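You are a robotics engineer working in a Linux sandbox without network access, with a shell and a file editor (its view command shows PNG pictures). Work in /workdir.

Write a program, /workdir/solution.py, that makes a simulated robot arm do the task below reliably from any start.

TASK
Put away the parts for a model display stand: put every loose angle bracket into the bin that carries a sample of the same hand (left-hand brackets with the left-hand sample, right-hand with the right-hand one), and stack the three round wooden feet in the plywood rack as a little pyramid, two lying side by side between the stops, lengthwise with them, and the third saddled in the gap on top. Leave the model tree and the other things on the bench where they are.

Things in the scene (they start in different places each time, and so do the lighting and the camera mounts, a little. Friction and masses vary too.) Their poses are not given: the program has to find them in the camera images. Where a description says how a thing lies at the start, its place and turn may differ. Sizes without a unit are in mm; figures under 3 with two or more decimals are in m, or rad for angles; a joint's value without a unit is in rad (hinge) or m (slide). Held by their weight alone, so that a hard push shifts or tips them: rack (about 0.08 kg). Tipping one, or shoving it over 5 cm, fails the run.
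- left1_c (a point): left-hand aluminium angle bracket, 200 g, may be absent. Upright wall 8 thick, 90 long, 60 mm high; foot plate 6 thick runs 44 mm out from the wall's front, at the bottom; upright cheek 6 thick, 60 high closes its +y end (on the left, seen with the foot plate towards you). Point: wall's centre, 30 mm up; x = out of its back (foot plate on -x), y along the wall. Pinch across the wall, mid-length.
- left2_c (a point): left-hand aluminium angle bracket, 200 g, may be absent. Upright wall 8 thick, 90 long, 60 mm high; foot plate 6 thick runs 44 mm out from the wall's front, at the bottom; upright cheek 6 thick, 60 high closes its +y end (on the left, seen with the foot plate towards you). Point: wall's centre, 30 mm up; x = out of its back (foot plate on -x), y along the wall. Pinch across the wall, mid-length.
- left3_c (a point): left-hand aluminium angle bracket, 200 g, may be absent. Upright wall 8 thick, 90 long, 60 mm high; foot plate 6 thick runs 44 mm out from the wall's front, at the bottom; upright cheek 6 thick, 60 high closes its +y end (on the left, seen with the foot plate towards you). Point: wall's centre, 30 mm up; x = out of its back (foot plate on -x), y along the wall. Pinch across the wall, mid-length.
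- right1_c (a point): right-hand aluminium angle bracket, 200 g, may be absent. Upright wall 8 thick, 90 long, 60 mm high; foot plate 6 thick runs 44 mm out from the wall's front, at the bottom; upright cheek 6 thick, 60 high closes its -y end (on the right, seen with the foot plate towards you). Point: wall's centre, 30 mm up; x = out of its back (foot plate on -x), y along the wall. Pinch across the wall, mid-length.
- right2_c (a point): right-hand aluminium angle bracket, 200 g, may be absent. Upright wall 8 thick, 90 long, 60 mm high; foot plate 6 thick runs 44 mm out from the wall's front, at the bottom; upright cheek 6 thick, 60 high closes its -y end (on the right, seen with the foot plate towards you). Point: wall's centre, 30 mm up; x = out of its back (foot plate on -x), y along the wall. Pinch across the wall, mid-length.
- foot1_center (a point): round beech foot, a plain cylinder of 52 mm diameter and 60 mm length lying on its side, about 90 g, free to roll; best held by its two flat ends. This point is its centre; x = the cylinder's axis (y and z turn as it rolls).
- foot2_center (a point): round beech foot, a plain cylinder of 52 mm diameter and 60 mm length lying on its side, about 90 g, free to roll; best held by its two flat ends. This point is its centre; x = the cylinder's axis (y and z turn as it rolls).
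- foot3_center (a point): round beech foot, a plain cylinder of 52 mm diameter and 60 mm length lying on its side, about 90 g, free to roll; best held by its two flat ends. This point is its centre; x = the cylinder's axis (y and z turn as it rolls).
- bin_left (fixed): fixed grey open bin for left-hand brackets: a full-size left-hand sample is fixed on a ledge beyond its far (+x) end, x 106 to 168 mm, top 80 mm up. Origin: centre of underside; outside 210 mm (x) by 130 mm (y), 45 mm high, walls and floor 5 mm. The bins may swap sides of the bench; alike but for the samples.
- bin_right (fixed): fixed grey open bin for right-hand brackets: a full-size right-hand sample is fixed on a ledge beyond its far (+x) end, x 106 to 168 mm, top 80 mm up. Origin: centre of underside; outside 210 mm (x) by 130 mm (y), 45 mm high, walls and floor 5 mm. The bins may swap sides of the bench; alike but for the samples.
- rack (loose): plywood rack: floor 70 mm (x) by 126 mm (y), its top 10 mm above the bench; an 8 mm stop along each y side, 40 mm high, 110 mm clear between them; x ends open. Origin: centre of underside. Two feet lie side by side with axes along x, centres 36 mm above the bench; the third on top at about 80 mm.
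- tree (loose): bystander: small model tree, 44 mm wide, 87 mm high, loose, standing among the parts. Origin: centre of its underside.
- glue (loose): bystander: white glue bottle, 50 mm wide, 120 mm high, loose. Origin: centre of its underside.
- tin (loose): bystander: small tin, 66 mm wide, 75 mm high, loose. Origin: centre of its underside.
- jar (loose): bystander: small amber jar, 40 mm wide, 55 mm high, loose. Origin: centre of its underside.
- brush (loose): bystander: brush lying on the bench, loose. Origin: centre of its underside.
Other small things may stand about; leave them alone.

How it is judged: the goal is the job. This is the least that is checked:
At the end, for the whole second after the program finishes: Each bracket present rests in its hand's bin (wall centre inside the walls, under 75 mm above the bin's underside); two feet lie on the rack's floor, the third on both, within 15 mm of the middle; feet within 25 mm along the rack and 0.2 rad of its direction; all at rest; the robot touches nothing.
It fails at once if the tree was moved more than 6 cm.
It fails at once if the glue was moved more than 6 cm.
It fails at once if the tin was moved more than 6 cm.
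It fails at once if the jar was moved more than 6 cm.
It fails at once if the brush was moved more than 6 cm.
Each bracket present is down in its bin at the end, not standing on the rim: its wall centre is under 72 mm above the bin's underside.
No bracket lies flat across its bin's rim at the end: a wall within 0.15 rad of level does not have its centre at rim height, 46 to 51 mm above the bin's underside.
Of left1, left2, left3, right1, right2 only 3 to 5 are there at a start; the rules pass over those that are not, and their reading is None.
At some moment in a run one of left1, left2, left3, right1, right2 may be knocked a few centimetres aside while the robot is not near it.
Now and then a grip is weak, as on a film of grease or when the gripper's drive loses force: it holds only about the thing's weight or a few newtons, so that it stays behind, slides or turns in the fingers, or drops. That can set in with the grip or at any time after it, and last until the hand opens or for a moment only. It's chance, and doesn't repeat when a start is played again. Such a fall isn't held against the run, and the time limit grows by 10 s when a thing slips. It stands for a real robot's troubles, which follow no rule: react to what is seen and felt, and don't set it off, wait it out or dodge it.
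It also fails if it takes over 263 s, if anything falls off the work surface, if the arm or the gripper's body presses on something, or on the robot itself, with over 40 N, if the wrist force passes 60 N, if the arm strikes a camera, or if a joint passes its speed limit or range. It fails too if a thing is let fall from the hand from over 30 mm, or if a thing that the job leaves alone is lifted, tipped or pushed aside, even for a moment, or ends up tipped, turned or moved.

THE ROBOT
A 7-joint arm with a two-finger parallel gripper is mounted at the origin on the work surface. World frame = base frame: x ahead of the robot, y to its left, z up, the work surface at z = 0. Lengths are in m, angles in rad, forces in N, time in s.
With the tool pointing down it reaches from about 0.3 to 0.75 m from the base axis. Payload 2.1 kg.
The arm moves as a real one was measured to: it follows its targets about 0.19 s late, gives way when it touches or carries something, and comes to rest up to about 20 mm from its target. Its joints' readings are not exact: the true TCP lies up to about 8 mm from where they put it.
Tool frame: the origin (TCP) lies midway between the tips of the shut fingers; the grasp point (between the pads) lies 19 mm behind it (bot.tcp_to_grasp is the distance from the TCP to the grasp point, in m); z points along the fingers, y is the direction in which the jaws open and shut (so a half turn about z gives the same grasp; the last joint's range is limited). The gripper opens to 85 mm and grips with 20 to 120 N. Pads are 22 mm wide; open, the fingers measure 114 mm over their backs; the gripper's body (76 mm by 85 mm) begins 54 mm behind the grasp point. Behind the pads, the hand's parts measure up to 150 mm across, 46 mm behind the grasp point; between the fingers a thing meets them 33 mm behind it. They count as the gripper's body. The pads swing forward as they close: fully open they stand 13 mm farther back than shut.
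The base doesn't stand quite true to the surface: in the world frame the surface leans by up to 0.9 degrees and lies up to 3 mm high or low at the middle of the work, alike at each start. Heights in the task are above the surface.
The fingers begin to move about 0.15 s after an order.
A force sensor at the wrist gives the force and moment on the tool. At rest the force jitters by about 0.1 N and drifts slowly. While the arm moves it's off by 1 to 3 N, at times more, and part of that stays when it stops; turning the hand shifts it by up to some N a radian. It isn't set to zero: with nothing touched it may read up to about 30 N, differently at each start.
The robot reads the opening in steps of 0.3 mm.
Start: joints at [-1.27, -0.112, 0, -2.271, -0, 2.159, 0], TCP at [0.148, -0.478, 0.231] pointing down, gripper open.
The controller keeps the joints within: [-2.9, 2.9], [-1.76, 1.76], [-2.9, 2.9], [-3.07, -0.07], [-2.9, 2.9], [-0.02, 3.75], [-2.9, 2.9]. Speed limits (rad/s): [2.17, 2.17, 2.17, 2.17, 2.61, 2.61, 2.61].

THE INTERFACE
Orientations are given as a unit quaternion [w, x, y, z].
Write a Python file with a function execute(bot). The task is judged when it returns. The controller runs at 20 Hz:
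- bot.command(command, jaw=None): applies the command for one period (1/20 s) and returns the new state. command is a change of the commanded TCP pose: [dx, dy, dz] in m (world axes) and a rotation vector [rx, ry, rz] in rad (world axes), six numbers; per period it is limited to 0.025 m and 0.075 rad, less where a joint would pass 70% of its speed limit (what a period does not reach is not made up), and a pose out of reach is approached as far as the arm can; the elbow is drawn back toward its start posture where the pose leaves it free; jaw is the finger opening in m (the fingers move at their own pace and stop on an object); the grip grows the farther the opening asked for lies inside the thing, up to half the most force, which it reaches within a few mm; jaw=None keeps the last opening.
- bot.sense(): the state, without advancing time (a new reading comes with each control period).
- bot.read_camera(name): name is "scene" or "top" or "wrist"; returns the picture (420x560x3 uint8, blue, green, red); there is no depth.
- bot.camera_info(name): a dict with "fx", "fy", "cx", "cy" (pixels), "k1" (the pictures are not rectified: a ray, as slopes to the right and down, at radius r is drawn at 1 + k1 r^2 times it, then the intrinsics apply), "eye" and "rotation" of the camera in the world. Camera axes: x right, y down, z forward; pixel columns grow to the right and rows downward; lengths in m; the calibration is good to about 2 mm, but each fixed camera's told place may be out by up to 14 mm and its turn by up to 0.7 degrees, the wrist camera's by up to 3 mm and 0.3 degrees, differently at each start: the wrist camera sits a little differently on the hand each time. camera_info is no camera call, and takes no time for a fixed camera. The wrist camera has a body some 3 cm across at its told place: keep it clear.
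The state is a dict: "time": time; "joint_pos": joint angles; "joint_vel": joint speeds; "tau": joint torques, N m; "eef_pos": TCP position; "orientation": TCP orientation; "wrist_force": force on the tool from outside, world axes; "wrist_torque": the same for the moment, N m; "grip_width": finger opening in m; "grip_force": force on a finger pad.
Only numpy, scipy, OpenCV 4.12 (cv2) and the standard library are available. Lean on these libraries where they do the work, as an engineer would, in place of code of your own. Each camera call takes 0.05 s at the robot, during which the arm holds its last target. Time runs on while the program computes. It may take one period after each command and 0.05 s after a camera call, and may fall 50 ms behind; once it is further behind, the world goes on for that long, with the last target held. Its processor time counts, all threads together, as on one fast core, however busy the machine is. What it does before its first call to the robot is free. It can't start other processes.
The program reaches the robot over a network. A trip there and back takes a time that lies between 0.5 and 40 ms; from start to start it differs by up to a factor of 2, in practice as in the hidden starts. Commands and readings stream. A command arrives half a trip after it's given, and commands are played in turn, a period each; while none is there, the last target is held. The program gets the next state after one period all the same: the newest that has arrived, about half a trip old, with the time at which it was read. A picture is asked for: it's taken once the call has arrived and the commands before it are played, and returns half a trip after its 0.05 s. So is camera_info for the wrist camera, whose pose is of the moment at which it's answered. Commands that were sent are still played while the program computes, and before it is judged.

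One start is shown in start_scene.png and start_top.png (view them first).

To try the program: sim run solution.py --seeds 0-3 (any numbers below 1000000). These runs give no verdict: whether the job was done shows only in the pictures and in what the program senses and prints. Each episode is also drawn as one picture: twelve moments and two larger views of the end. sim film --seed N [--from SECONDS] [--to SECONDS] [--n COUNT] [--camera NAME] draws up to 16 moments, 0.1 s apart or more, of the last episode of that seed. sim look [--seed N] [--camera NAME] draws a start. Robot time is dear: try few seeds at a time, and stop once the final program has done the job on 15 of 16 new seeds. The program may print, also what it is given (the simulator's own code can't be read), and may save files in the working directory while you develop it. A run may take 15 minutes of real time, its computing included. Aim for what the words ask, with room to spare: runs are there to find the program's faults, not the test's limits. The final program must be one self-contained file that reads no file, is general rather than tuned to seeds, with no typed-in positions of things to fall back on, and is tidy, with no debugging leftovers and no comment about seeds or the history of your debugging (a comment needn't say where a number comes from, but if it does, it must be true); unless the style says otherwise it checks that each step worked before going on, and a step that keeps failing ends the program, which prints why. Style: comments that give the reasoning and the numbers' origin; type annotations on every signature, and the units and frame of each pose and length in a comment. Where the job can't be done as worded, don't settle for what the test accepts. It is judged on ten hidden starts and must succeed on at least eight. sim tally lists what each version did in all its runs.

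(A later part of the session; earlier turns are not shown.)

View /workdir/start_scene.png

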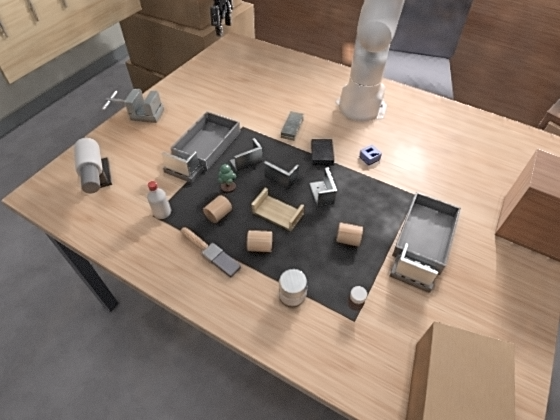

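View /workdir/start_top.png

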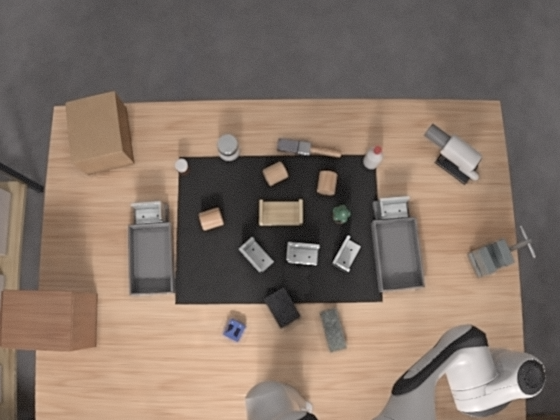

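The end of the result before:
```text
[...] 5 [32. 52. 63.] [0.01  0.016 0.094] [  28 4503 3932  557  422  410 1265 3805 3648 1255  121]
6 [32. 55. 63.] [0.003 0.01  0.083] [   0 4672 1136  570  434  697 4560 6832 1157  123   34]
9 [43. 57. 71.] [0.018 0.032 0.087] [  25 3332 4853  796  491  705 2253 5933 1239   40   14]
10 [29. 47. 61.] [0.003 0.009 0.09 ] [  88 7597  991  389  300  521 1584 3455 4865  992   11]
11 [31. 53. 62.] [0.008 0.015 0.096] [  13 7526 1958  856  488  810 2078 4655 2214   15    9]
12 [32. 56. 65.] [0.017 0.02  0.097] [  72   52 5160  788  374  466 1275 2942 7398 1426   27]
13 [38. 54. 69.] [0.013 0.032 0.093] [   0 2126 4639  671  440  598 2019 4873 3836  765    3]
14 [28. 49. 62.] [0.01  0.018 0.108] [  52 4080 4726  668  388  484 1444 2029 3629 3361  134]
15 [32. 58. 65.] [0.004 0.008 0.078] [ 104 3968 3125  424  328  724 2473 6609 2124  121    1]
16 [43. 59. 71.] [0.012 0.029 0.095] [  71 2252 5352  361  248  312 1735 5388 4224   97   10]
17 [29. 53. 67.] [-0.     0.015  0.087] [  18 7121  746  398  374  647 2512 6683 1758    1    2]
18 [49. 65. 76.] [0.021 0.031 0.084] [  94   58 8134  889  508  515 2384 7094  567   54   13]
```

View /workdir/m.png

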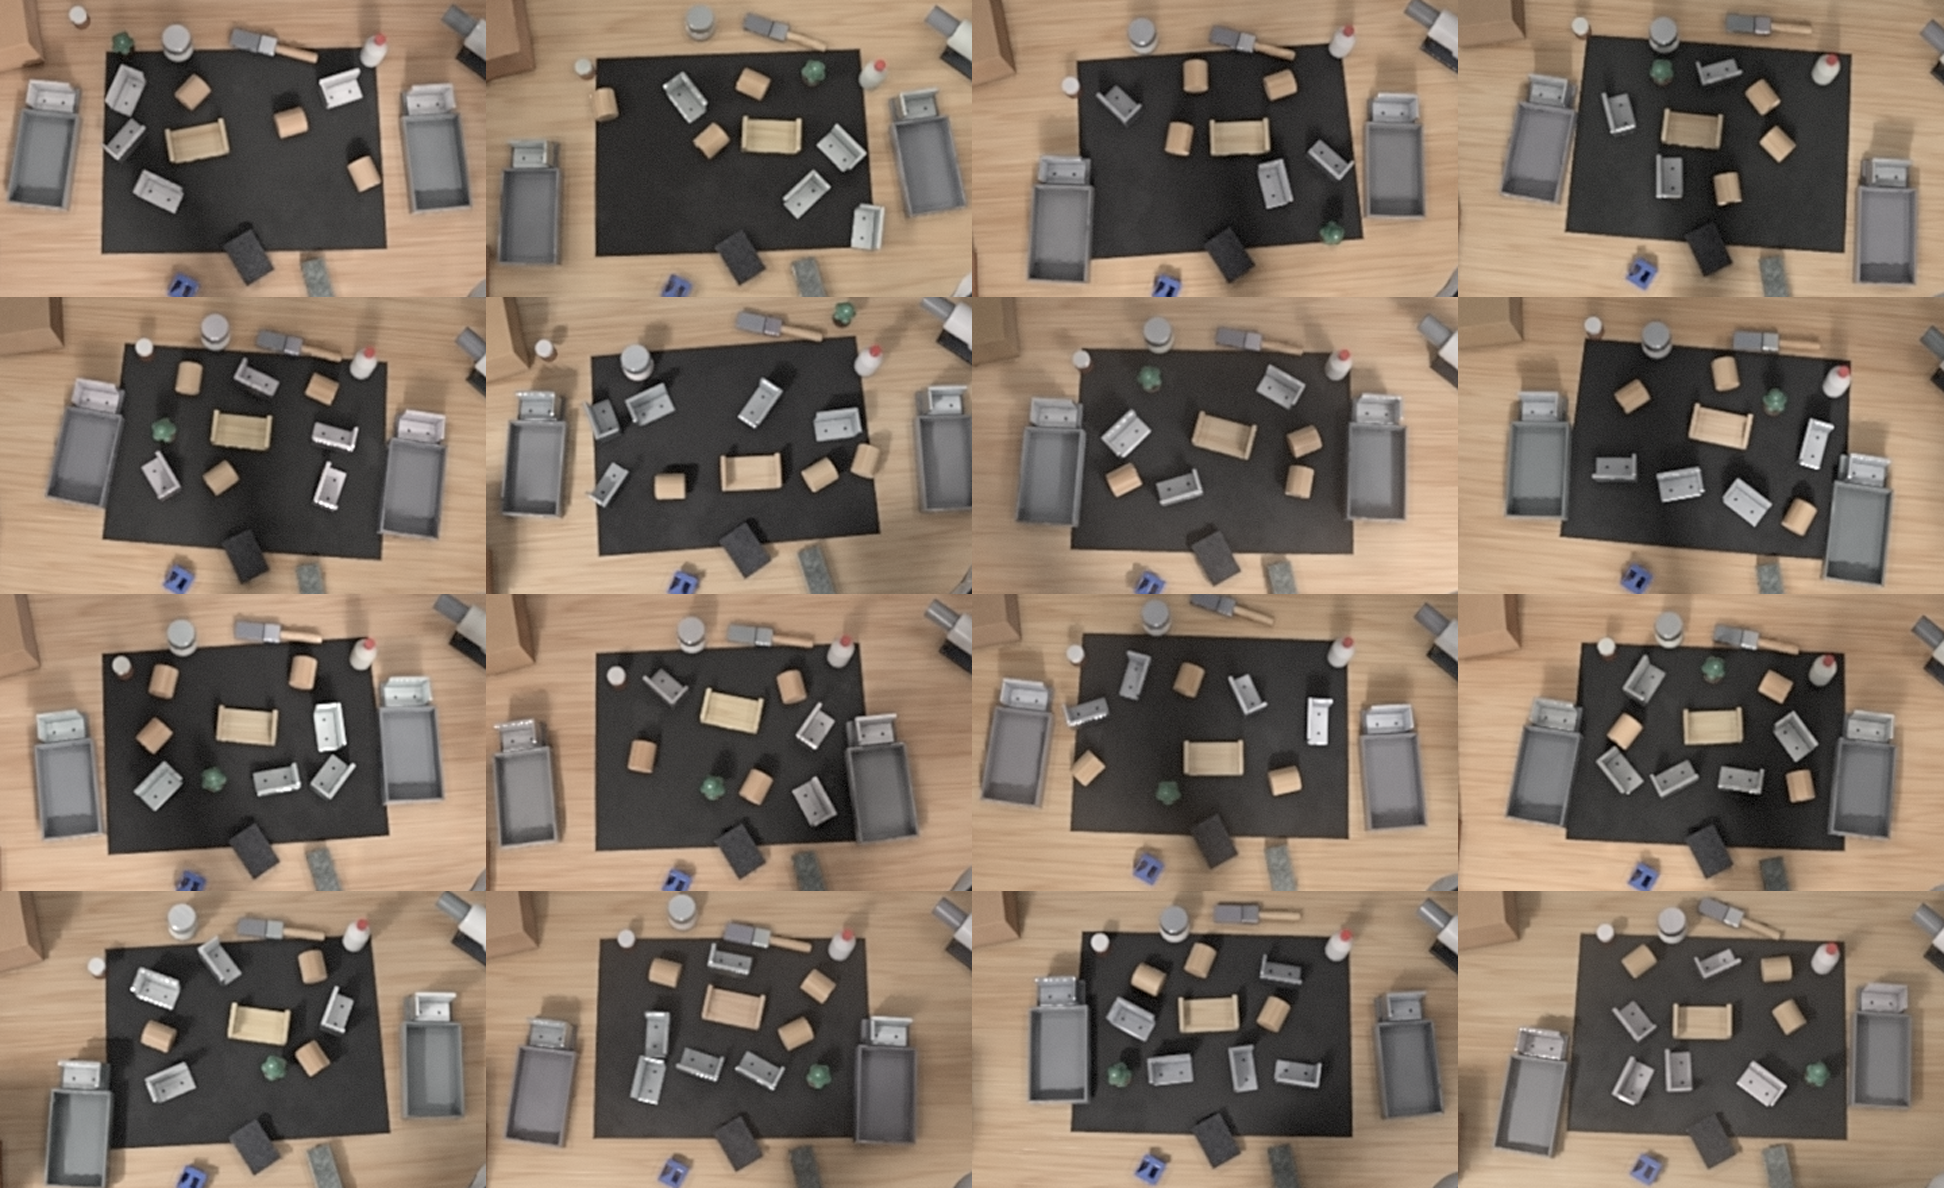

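```bash
cd /workdir; mkdir -p src; cat > src/a_geometry.py <<'E'
from __future__ import annotations

import itertools
from dataclasses import dataclass, field
from functools import cached_property
from typing import Any, Callable, Iterable, Sequence

import cv2
import numpy as np
from scipy import ndimage
from scipy.spatial import cKDTree
from scipy.spatial.transform import Rotation

Array = np.ndarray
cv2.setNumThreads(1)  # all threads' time is charged, so more threads only add overhead

UP = np.array([0.0, 0.0, 1.0])


# ------------------------------------------------------------------------------------------------
# Geometry
# ------------------------------------------------------------------------------------------------

def make_pose(rotation: Array, position: Sequence[float]) -> Array:
    """The 4x4 pose with this 3x3 rotation and this position (m)."""
    pose = np.eye(4)
    pose[:3, :3], pose[:3, 3] = rotation, position
    return pose


def quaternion_pose(wxyz: Array, position: Array) -> Array:
    """The 4x4 pose for an orientation and a position (m) as the robot reports them."""
    return make_pose(Rotation.from_quat(wxyz, scalar_first=True).as_matrix(), position)


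def turn(axis: Array, angle: float) -> Array:
    """The 3x3 rotation by `angle` (rad) about a unit axis."""
    return cv2.Rodrigues(np.asarray(axis, float) * angle)[0]


def rotation_vector(rotation: Array) -> Array:
    """Axis times angle (rad) of a 3x3 rotation."""
    return Rotation.from_matrix(rotation).as_rotvec()


def transform(pose: Array, points: Array) -> Array:
    """Points (m) of the pose's own frame, expressed in the frame in which the pose is given."""
    return points @ pose[:3, :3].T + pose[:3, 3]


def shifted(pose: Array, offset: Array) -> Array:
    """The pose moved by `offset` (m, in the frame in which the pose is given)."""
    return make_pose(pose[:3, :3], pose[:3, 3] + offset)


def wrap(angle: float, period: float = 2 * np.pi) -> float:
    """The angle (rad) brought within half a period of zero."""
    return (angle + period / 2) % period - period / 2


def boxes_mm(*rows: Sequence[float]) -> Array:
    """Boxes from rows (x0, x1, y0, y1, z0, z1) in mm, as [box, low/high corner, xyz] in m."""
    return np.sort(np.array(rows, float).reshape(-1, 3, 2), axis=2).transpose(0, 2, 1) / 1000


def box_corners(box: Array) -> Array:
    """The eight corners (m) of one box."""
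    return np.array(list(itertools.product(*box.T)))


def box_distance(boxes: Array, points: Array) -> Array:
    """Distance (m) from each point to the nearest box, negative inside; both in one frame."""
    beyond = np.maximum(boxes[:, 0] - points[:, None], points[:, None] - boxes[:, 1])
    outside = np.linalg.norm(np.maximum(beyond, 0), axis=2)
    return (outside + np.minimum(beyond.max(axis=2), 0)).min(axis=1)


def spaced(low: float, high: float, step: float) -> Array:
    """Midpoints of equal pieces of an interval, about `step` long."""
    count = max(1, round((high - low) / step))
    return low + (np.arange(count) + 0.5) * (high - low) / count


class Shape:
    """A solid made of boxes that abut, with points along its edges and on its faces (m, own frame)."""

    def __init__(self, name: str, material: str, boxes: Array, edge_step: float = 0.005) -> None:
        self.name, self.material, self.boxes = name, material, boxes
        self.centre = (boxes[:, 0].min(axis=0) + boxes[:, 1].max(axis=0)) / 2
        self.size = boxes[:, 1].max(axis=0) - boxes[:, 0].min(axis=0)
        self.edges, self.tangents = self._sample_edges(edge_step)
        self.skin, self.normals = self._sample_faces(0.008)

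    def _sample_edges(self, step: float) -> tuple[Array, Array]:
        points, tangents = [], []
        for box, along in itertools.product(self.boxes, range(3)):
            a, b = np.delete(np.eye(3), along, axis=0)
            axes = [spaced(*box[:, k], step) if k == along else box[:, k] for k in range(3)]
            grid = np.array(list(itertools.product(*axes)))
            # A true crease has material in one or three of the four quadrants around it;
            # two is the seam where boxes meet in a flat face.
            filled = sum(box_distance(self.boxes, grid + 2e-4 * (i * a + j * b)) < 1e-9
                         for i in (-1, 1) for j in (-1, 1))
            points.append(grid[filled % 2 == 1])
            tangents.append(np.tile(np.eye(3)[along], (len(points[-1]), 1)))
        return np.vstack(points), np.vstack(tangents)

    def _sample_faces(self, step: float) -> tuple[Array, Array]:
        points, normals = [], []
        for box, across, side in itertools.product(self.boxes, range(3), range(2)):
            normal = np.eye(3)[across] * (2 * side - 1)
            axes = [[box[side, k]] if k == across else spaced(*box[:, k], step) for k in range(3)]
            grid = np.array(list(itertools.product(*axes)))
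            points.append(grid[box_distance(self.boxes, grid + 2e-4 * normal) > 0])
            normals.append(np.tile(normal, (len(points[-1]), 1)))
        return np.vstack(points), np.vstack(normals)

    def hides(self, points: Array, eye: Array) -> Array:
        """Whether the solid stands between each point and the eye (m, own frame): a slab test."""
        ray = (eye - points + 1e-9).T[:, None]
        first = (self.boxes[:, 0].T[..., None] + 2e-4 - points.T[:, None]) / ray
        second = (self.boxes[:, 1].T[..., None] - 2e-4 - points.T[:, None]) / ray
        enter, leave = np.minimum(first, second).max(axis=0), np.maximum(first, second).min(axis=0)
        return ((enter < leave) & (leave > 0)).any(axis=0)

    def outline(self, eye: Array) -> tuple[Array, Array]:
        """Edge points seen from the eye (m, own frame), and their directions."""
        seen = ~self.hides(self.edges, eye)
        return self.edges[seen], self.tangents[seen]

    def lit_skin(self, eye: Array, up: Array) -> Array:
        """Seen points on faces that look up: side faces mirror the bench and can have any colour."""
        points = self.skin[self.normals @ up > 0.6]
        return points[~self.hides(points, eye)]

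    def rest_height(self, rotation: Array) -> float:
        """Height (m) of the centre above what the solid rests on, when turned like this."""
        return float(-((self.skin - self.centre) @ rotation[2]).min())


class Cylinder(Shape):
    """A cylinder along its own x axis; its one box is only a bound."""

    def __init__(self, name: str, material: str, radius: float, length: float) -> None:
        self.radius, self.half = radius, length / 2  # m
        angles = spaced(0, 2 * np.pi, np.pi / 18)
        self.ring = np.c_[0 * angles, np.cos(angles), np.sin(angles)]
        corner = np.array([self.half, radius, radius])
        super().__init__(name, material, np.array([[-corner, corner]]))

    def _sample_edges(self, step: float) -> tuple[Array, Array]:
        points = [self.radius * self.ring + [x, 0, 0] for x in (-self.half, self.half)]
        return np.vstack(points), np.tile(np.cross([1, 0, 0], self.ring), (2, 1))

    def _sample_faces(self, step: float) -> tuple[Array, Array]:
        ring = self.ring[::2]
        points = [self.radius * ring + [x, 0, 0] for x in spaced(-self.half, self.half, step)]
        normals = [ring] * len(points)
        for side, share in itertools.product((-1, 1), (0.4, 0.9)):
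            points.append(share * self.radius * ring + [side * self.half, 0, 0])
            normals.append(np.tile([side, 0, 0], (len(ring), 1)))
        return np.vstack(points), np.vstack(normals)

    def hides(self, points: Array, eye: Array) -> Array:
        """For points on the cylinder itself: whether every face they lie on looks away."""
        sight = eye - points
        on_end = np.abs(points[:, 0]) > self.half - 1e-6
        on_side = np.linalg.norm(points[:, 1:], axis=1) > self.radius - 1e-6
        end_seen = on_end & (sight[:, 0] * points[:, 0] > 0)
        side_seen = on_side & ((sight[:, 1:] * points[:, 1:]).sum(axis=1) > 0)
        return ~(end_seen | side_seen)

    def outline(self, eye: Array) -> tuple[Array, Array]:
        """The seen parts of the rims, and the two lines where sight grazes the side."""
        points, tangents = super().outline(eye)
        distance = np.hypot(eye[1], eye[2])
        if distance > self.radius:
            angles = np.arctan2(eye[2], eye[1]) + np.array([-1, 1]) * np.arccos(self.radius / distance)
            lines = [[x, self.radius * np.cos(a), self.radius * np.sin(a)]
                     for a in angles for x in spaced(-self.half, self.half, 0.004)]
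            points = np.vstack([points, lines])
            tangents = np.vstack([tangents, np.tile([1, 0, 0], (len(lines), 1))])
        return points, tangents


def bracket_shape(name: str, side: int) -> Shape:
    """The bracket whose cheek closes its +y (side 1) or -y (side -1) end; origin: the wall's centre."""
    return Shape(name, "metal", boxes_mm((-4, 4, -45, 45, -30, 30), (-48, -4, -45, 45, -30, -24),
                                         (-48, -4, 39 * side, 45 * side, -24, 30)))


# Sizes and frames as the task gives them.
LEFT, RIGHT = bracket_shape("left-hand bracket", 1), bracket_shape("right-hand bracket", -1)
BRACKETS = (LEFT, RIGHT)
FOOT = Cylinder("foot", "wood", 0.026, 0.060)
RACK = Shape("rack", "wood", boxes_mm((-35, 35, -55, 55, 0, 10), (-35, 35, 55, 63, 0, 40),
                                      (-35, 35, -63, -55, 0, 40)))
BIN = Shape("bin", "metal", boxes_mm((-100, 100, -60, 60, 0, 5),
                                     (-100, 100, 60, 65, 0, 45), (-100, 100, -65, -60, 0, 45),
                                     (100, 105, -65, 65, 0, 45), (-105, -100, -65, 65, 0, 45)), 0.008)


@dataclass(eq=False)
class Thing:
    """A shape at a pose (world frame, m), and how well the picture bore that out (0 to 1)."""
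    shape: Shape
    pose: Array
    score: float = 0.0

    @property
    def centre(self) -> Array:
        """Middle of the bounding box (world frame, m)."""
        return transform(self.pose, self.shape.centre)

    @property
    def cloud(self) -> Array:
        """Points all over the surface (world frame, m)."""
        return transform(self.pose, np.vstack([self.shape.skin, self.shape.edges]))


E
cat > src/b_vision.py <<'E'
# ------------------------------------------------------------------------------------------------
# Vision: the shapes' edges are fitted to the picture
# ------------------------------------------------------------------------------------------------

DIRECTIONS = 8  # edge directions told apart in the coarse search
EDGE_HALF = 2.5  # grey levels per pixel at which an edge counts half; pixel noise gives under 1


def warmth(image: Array) -> Array:
    """(red - blue) / sum: wood shows 0.08 to 0.18 in the pictures, metal and the mat under 0.05."""
    return (image[..., 2] - image[..., 0]) / (image.sum(axis=-1) + 1)


class View:
    """One picture with its camera; `covered` marks the pixels that the hand or its load hides."""

    def __init__(self, image: Array, info: dict[str, Any]) -> None:
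        self.image = cv2.GaussianBlur(image.astype(np.float32), (0, 0), 0.8)
        self.focal = np.array([info["fx"], info["fy"]])  # pixels
        self.middle = np.array([info["cx"], info["cy"]])  # pixels
        self.k1 = float(info["k1"])
        self.pose = quaternion_pose(info["rotation"], info["eye"])  # camera in the world, m
        self.covered = np.zeros(image.shape[:2], np.uint8)

    @property
    def eye(self) -> Array:
        """The camera's place (world frame, m)."""
        return self.pose[:3, 3]

    def project(self, points: Array) -> Array:
        """Pixels (column, row) of world points (m)."""
        local = (points - self.eye) @ self.pose[:3, :3]
        slopes = local[..., :2] / np.maximum(local[..., 2:], 0.01)
        # The lens formula folds back far outside the picture, so the radius is capped there.
        square = np.minimum((slopes ** 2).sum(axis=-1, keepdims=True), 1.0)
        return slopes * (1 + self.k1 * square) * self.focal + self.middle

    def cover(self, solids: Iterable[Array], margin: int = 7) -> None:
        """Marks the convex hull of each set of world points (m) as hidden, `margin` pixels wider."""
        for points in solids:
            hull = cv2.convexHull(self.project(points).clip(-5000, 5000).astype(np.int32))
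            cv2.fillConvexPoly(self.covered, hull, 1)
            cv2.polylines(self.covered, [hull], True, 1, 2 * margin)

    def shows(self, pixels: Array) -> Array:
        """Whether each pixel is well inside the picture and not covered."""
        limit = np.array(self.covered.shape[::-1]) - 5
        inner = pixels.clip(4, limit)
        index = inner.astype(int)
        return (inner == pixels).all(axis=-1) & (self.covered[index[..., 1], index[..., 0]] == 0)

    @cached_property
    def gradient(self) -> Array:
        """Grey levels per pixel along columns and rows, from the colour channel that changes most."""
        both = np.stack([cv2.Sobel(self.image, -1, *d, scale=1 / 8) for d in ((1, 0), (0, 1))], -1)
        channel = np.einsum("rckd,rckd->rck", both, both).argmax(axis=2)
        return np.take_along_axis(both, channel[..., None, None], axis=2)[:, :, 0]

    @cached_property
    def materials(self) -> dict[str, Array]:
        """For each material, how much each pixel looks like it (0 to 1); the mat is darker than 80."""
        bright = ((self.image.mean(axis=2) - 70) / 25).clip(0, 1)
        warm = ((warmth(self.image) - 0.045) / 0.025).clip(0, 1)
        return {"wood": bright * warm, "metal": bright * (1 - warm)}

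    @cached_property
    def edge_maps(self) -> Array:
        """Per direction, at half size, whether such an edge is near (0 to 1)."""
        size, angle = cv2.cartToPolar(self.gradient[..., 0].copy(), self.gradient[..., 1].copy())
        strength = size ** 2 / (size ** 2 + (1.5 * EDGE_HALF) ** 2)
        maps = []
        for k in range(DIRECTIONS):
            agreement = np.maximum(np.cos(2 * (angle - np.float32(k * np.pi / DIRECTIONS))), 0) ** 3
            near = cv2.dilate(strength * agreement, np.ones((3, 3), np.uint8))
            near[self.covered > 0] = 0.3  # unknown: neither for nor against
            near = cv2.GaussianBlur(cv2.pyrDown(near), (0, 0), 0.8)
            near[[0, -1]] = near[:, [0, -1]] = 0.2  # likewise beyond the border
            maps.append(near)
        return np.array(maps)

    def outline(self, shape: Shape, pose: Array) -> tuple[Array, Array, Array]:
        """The shape's seen edge points (world frame, m), their pixels and their normals there."""
        points, tangents = shape.outline((self.eye - pose[:3, 3]) @ pose[:3, :3])
        points, tangents = transform(pose, points), tangents @ pose[:3, :3].T
        pixels = self.project(points)
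        along = self.project(points + 1e-3 * tangents) - pixels
        length = np.linalg.norm(along, axis=1)
        # Edges that point at the camera shrink to a dot and say nothing.
        keep = length > 0.35 * np.median(length)
        return points[keep], pixels[keep], (along[:, ::-1] * [1, -1])[keep] / length[keep, None]

    def lit_skin(self, shape: Shape, pose: Array) -> Array:
        """The seen points on the shape's upward faces (world frame, m)."""
        return transform(pose, shape.lit_skin((self.eye - pose[:3, 3]) @ pose[:3, :3], pose[2, :3]))

    def edge_profiles(self, pixels: Array, normals: Array, reach: int) -> Array:
        """Strength of parallel edges at each whole step from -reach to reach pixels along the normals."""
        steps = np.arange(-reach, reach + 1)[:, None]
        spots = (pixels[:, None] + normals[:, None] * steps).astype(np.float32)
        gradient = cv2.remap(self.gradient, spots, None, cv2.INTER_LINEAR)
        across = np.abs(np.einsum("nkd,nd->nk", gradient, normals))
        return across * (across / (np.hypot(gradient[..., 0], gradient[..., 1]) + 1e-6)) ** 4


def nearest_edges(view: View, pixels: Array, normals: Array, reach: int) -> tuple[Array, Array]:
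    """For each model point: pixels along its normal to the likeliest edge, and that edge's worth (0 to 1)."""
    profile = view.edge_profiles(pixels, normals, reach + 1)
    before, here, after = profile[:, :-2], profile[:, 1:-1], profile[:, 2:]
    peak = (here >= before) & (here > after)
    offsets = np.arange(-reach, reach + 1) + peak * (after - before) / (
        2 * np.maximum(2 * here - before - after, 1e-6))
    worth = peak * here ** 2 / (here ** 2 + EDGE_HALF ** 2)
    # The camera's sharpening leaves faint echoes beside strong edges; the root prefers the real one.
    best = (worth * np.sqrt(here) * np.exp(-(offsets / reach) ** 2 * 1.5)).argmax(axis=1)
    rows = np.arange(len(pixels))
    return offsets[rows, best], worth[rows, best]


def refine(view: View, shape: Shape, pose: Array, slack: Sequence[float],
           reaches: Sequence[int] = (7, 5, 4, 3, 2, 2)) -> Array:
    """Moves the pose (world frame, m) onto the picture's edges by robust Gauss-Newton steps.

    `slack` is how far the start may be off: along world x, y, z (m) and about them (rad).
    """
    prior, moved = 1 / np.square(slack), np.zeros(6)
    for reach in reaches:
        points, pixels, normals = view.outline(shape, pose)
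        shown = view.shows(pixels)
        if shown.sum() < 12:
            break
        points, pixels, normals = points[shown], pixels[shown], normals[shown]
        offsets, worth = nearest_edges(view, pixels, normals, reach)
        centre = transform(pose, shape.centre)
        nudged = view.project(points + 1e-4 * np.eye(3)[:, None]) - pixels
        per_metre = np.einsum("knd,nd->nk", nudged, normals) / 1e-4
        jacobian = np.c_[per_metre, np.cross(points - centre, per_metre)]
        step = np.zeros(6)
        for _ in range(3):
            # Points of one edge share their error, so each is trusted to 2 pixels only.
            weights = worth / (1 + ((offsets - jacobian @ step) / (0.4 * reach)) ** 2) / 2 ** 2
            weighted = jacobian.T * weights
            step = np.linalg.solve(weighted @ jacobian + np.diag(prior), weighted @ offsets - prior * moved)
        moved += step
        spin = cv2.Rodrigues(step[3:])[0]
        pose = make_pose(spin @ pose[:3, :3], centre + step[:3] + spin @ (pose[:3, 3] - centre))
    return pose


def judge(view: View, shape: Shape, pose: Array) -> float:
    """0 to 1: the share of the edges that the picture shows, times the share of the right colour."""
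    _, pixels, normals = view.outline(shape, pose)
    shown = view.shows(pixels)
    skin = view.project(view.lit_skin(shape, pose))
    skin = skin[view.shows(skin)].astype(int)
    if shown.mean() < 0.3 or len(skin) == 0:
        return 0.0
    offsets, worth = nearest_edges(view, pixels[shown], normals[shown], 2)
    # Hidden edges count a quarter, as misses, so that a fit gains nothing by hiding.
    edges = (worth * np.exp(-(offsets / 2) ** 2)).sum() / (shown.sum() + 0.25 * (~shown).sum())
    return float(edges * (0.4 + 0.6 * view.materials[shape.material][skin[:, 1], skin[:, 0]].mean()))


def search(view: View, shape: Shape, poses: Sequence[Array], radius: float, slack: Sequence[float],
           tries: int = 5, step: float = 0.004) -> Thing:
    """The best fit from any of the poses (world frame), each slid over a level disc of `radius` (m)."""
    line = np.arange(-np.floor(radius / step), np.floor(radius / step) + 1) * step
    slides = np.array([(x, y, 0) for x in line for y in line if np.hypot(x, y) <= radius])
    local_slides = (slides @ view.pose[:3, :3]).astype(np.float32).T[..., None]
    colour = view.materials[shape.material][::2, ::2]
    height, width = colour.shape
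    (fx, fy), (cx, cy) = (view.focal / 2).tolist(), (view.middle / 2 + 0.5).tolist()

    def half_size_index(points: Array) -> Array:
        """View.project for every slide of every point, as flat indices; in float32, for speed."""
        x, y, z = ((points - view.eye) @ view.pose[:3, :3]).astype(np.float32).T[:, None] + local_slides
        x, y = x / z, y / z
        lens = 1 + view.k1 * np.minimum(x * x + y * y, 1)
        columns, rows = (x * lens * fx + cx).clip(0, width - 1), (y * lens * fy + cy).clip(0, height - 1)
        return rows.astype(np.int32) * width + columns.astype(np.int32)

    ranked = []
    for pose in poses:
        points, _, normals = view.outline(shape, pose)
        skin = view.lit_skin(shape, pose)
        if len(skin) == 0:
            continue
        thin = max(1, len(points) // 60)
        direction = np.round(np.arctan2(normals[::thin, 1], normals[::thin, 0]) / np.pi * DIRECTIONS)
        layer = (direction.astype(np.int32) % DIRECTIONS) * colour.size
        edges = view.edge_maps.take(layer + half_size_index(points[::thin])).mean(axis=1)
        right_colour = np.ravel(colour).take(half_size_index(skin[::max(1, len(skin) // 15)])).mean(axis=1)
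        scores = edges * (0.4 + 0.6 * right_colour)
        ranked.append((scores.max(), shifted(pose, slides[scores.argmax()])))
    ranked.sort(key=lambda entry: -entry[0])
    fitted = [refine(view, shape, pose, slack) for _, pose in ranked[:tries]]
    return max((Thing(shape, pose, judge(view, shape, pose)) for pose in fitted), key=lambda t: t.score)


def resting_poses(shape: Shape, place: Array, ups: Sequence[Array], yaws: Array) -> list[Array]:
    """Poses (world frame) of the shape resting on `place` (m) with one of its own axes `ups` upward."""
    poses = []
    for up in ups:
        stand = Rotation.align_vectors([UP], [up])[0].as_matrix()
        centre = place + UP * shape.rest_height(stand)
        for yaw in yaws:
            rotation = turn(UP, yaw) @ stand
            poses.append(make_pose(rotation, centre - rotation @ shape.centre))
    return poses


E
cat > dev.py <<'E'
import cv2,numpy as np,pickle,time
def draw(im,view,things,col=(0,0,255),k=1):
    for t in things:
        _,px,_=view.outline(t.shape,t.pose)
        for p in px: cv2.circle(im,tuple(int(v) for v in ((p+.5)*k-.5)*4),3,col,-1,cv2.LINE_AA,2)
def sheet(I,n,name='m.png'):
    I=list(I)
    while len(I)%n: I.append(0*I[0])
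    cv2.imwrite(name,np.vstack([np.hstack(I[i:i+n]) for i in range(0,len(I),n)]))
def unproj(v,u,z):
    d=(np.array(u,float)-v.middle)/v.focal; s=d.copy()
    for _ in range(8): s=d/(1+v.k1*s@s)
    r=v.pose[:3,:3]@np.r_[s,1]; return v.eye+r*(z-v.eye[2])/r[2]
E
cat > t2.py <<'E'
from dev import *
exec(open('src/a_geometry.py').read()+open('src/b_vision.py').read())
D=pickle.load(open('data/ex0.pkl','rb'))
W=[v for v in D['views'] if v[0]=='wrist'][1:]
T=[(0,BIN,(170,240)),(1,BIN,(160,140)),(5,BIN,(370,180)),(1,FOOT,(365,120)),(2,FOOT,(335,270)),(4,FOOT,(200,350)),(9,FOOT,(425,230)),(3,RACK,(375,230)),(4,RACK,(180,240)),
(2,0,(210,345)),(3,0,(490,110)),(4,0,(275,110)),(4,0,(370,240)),(5,0,(150,230)),(5,0,(165,350)),(6,0,(290,220)),(1,0,(180,315)),(5,0,(340,355))]
out=[]
for i,sh,u in T:
    v=View(W[i][1],W[i][2]); p=unproj(v,u,.03); p[2]=0.02 if (i,u) in[(1,(180,315)),(5,(340,355))] else 0
    res=[];t0=time.process_time()
    for s in ([sh] if sh else BRACKETS):
        yaws=np.arange(0,np.pi*(1 if sh else 2),np.pi/24)
        res.append(search(v,s,resting_poses(s,p,[UP],yaws),.025,[.02,.02,.006,.02,.02,.2]))
    b=max(res,key=lambda t:t.score)
    print(i,b.shape.name,[round(r.score,2) for r in res],np.round(b.pose[:3,3]*1e3,1),np.round(b.pose[2,:3],3),round(np.arctan2(b.pose[1,0],b.pose[0,0]),3),round(time.process_time()-t0,2))
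    k=1.2 if sh is BIN else 2.4
    im=cv2.resize(W[i][1],None,fx=k,fy=k,interpolation=cv2.INTER_CUBIC);draw(im,v,[b],k=k)
    out.append(cv2.getRectSubPix(im,(380,380),(u[0]*k,u[1]*k)))
sheet(out,5)
E
python t2.py
```

View /workdir/m.png

```text
0 bin [0.74] [ 486.7 -433.3    4.1] [-0.006 -0.017  1.   ] 0.06 0.94
1 bin [0.74] [ 487.  -433.7    4.5] [-0.007 -0.018  1.   ] 0.059 0.29
5 bin [0.6] [522.1 434.2   1.6] [ 0.002 -0.045  0.999] 3.031 0.39
1 foot [0.86] [ 466.1 -274.5   28.5] [-0.007 -0.002  1.   ] 0.402 0.16
2 foot [0.99] [ 584.5 -116.3   30.8] [-0.002 -0.     1.   ] 1.85 0.42
4 foot [0.91] [663.8 102.6  30.6] [-0.015  0.003  1.   ] 2.379 0.16
9 foot [0.97] [ 584.1 -113.    29.6] [-0.016  0.003  1.   ] 1.844 0.16
3 rack [0.81] [550.2  89.4   4. ] [ 0.007 -0.012  1.   ] 0.183 0.15
4 rack [0.84] [552.8  93.    7.6] [ 0.013 -0.008  1.   ] 0.183 0.29
2 left-hand bracket [0.79, 0.52] [ 680.6 -224.8   31.3] [-0.013 -0.027  1.   ] 0.285 0.26
3 left-hand bracket [0.86, 0.66] [459.2 161.7  31.2] [-0.004  0.004  1.   ] -0.446 0.26
4 left-hand bracket [0.85, 0.65] [461.5 164.1  38.2] [ 0.001 -0.001  1.   ] -0.448 0.26
4 right-hand bracket [0.64, 0.86] [544.3 234.6  34.2] [-0.014  0.015  1.   ] -2.285 0.34
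5 right-hand bracket [0.48, 0.84] [546.  237.   38.5] [-0.011  0.015  1.   ] -2.282 0.44
5 right-hand bracket [0.6, 0.77] [674.9 274.8  41.6] [-0.003  0.002  1.   ] 1.173 0.37
6 left-hand bracket [0.82, 0.69] [461.5 165.2  39.1] [ 0.015 -0.006  1.   ] -0.447 0.37
1 right-hand bracket [0.55, 0.64] [ 646.1 -424.    51.6] [-0.011 -0.015  1.   ] 0.056 0.44
5 left-hand bracket [0.57, 0.54] [684.  414.1  45.6] [-0.02  -0.001  1.   ] -0.124 0.38
```

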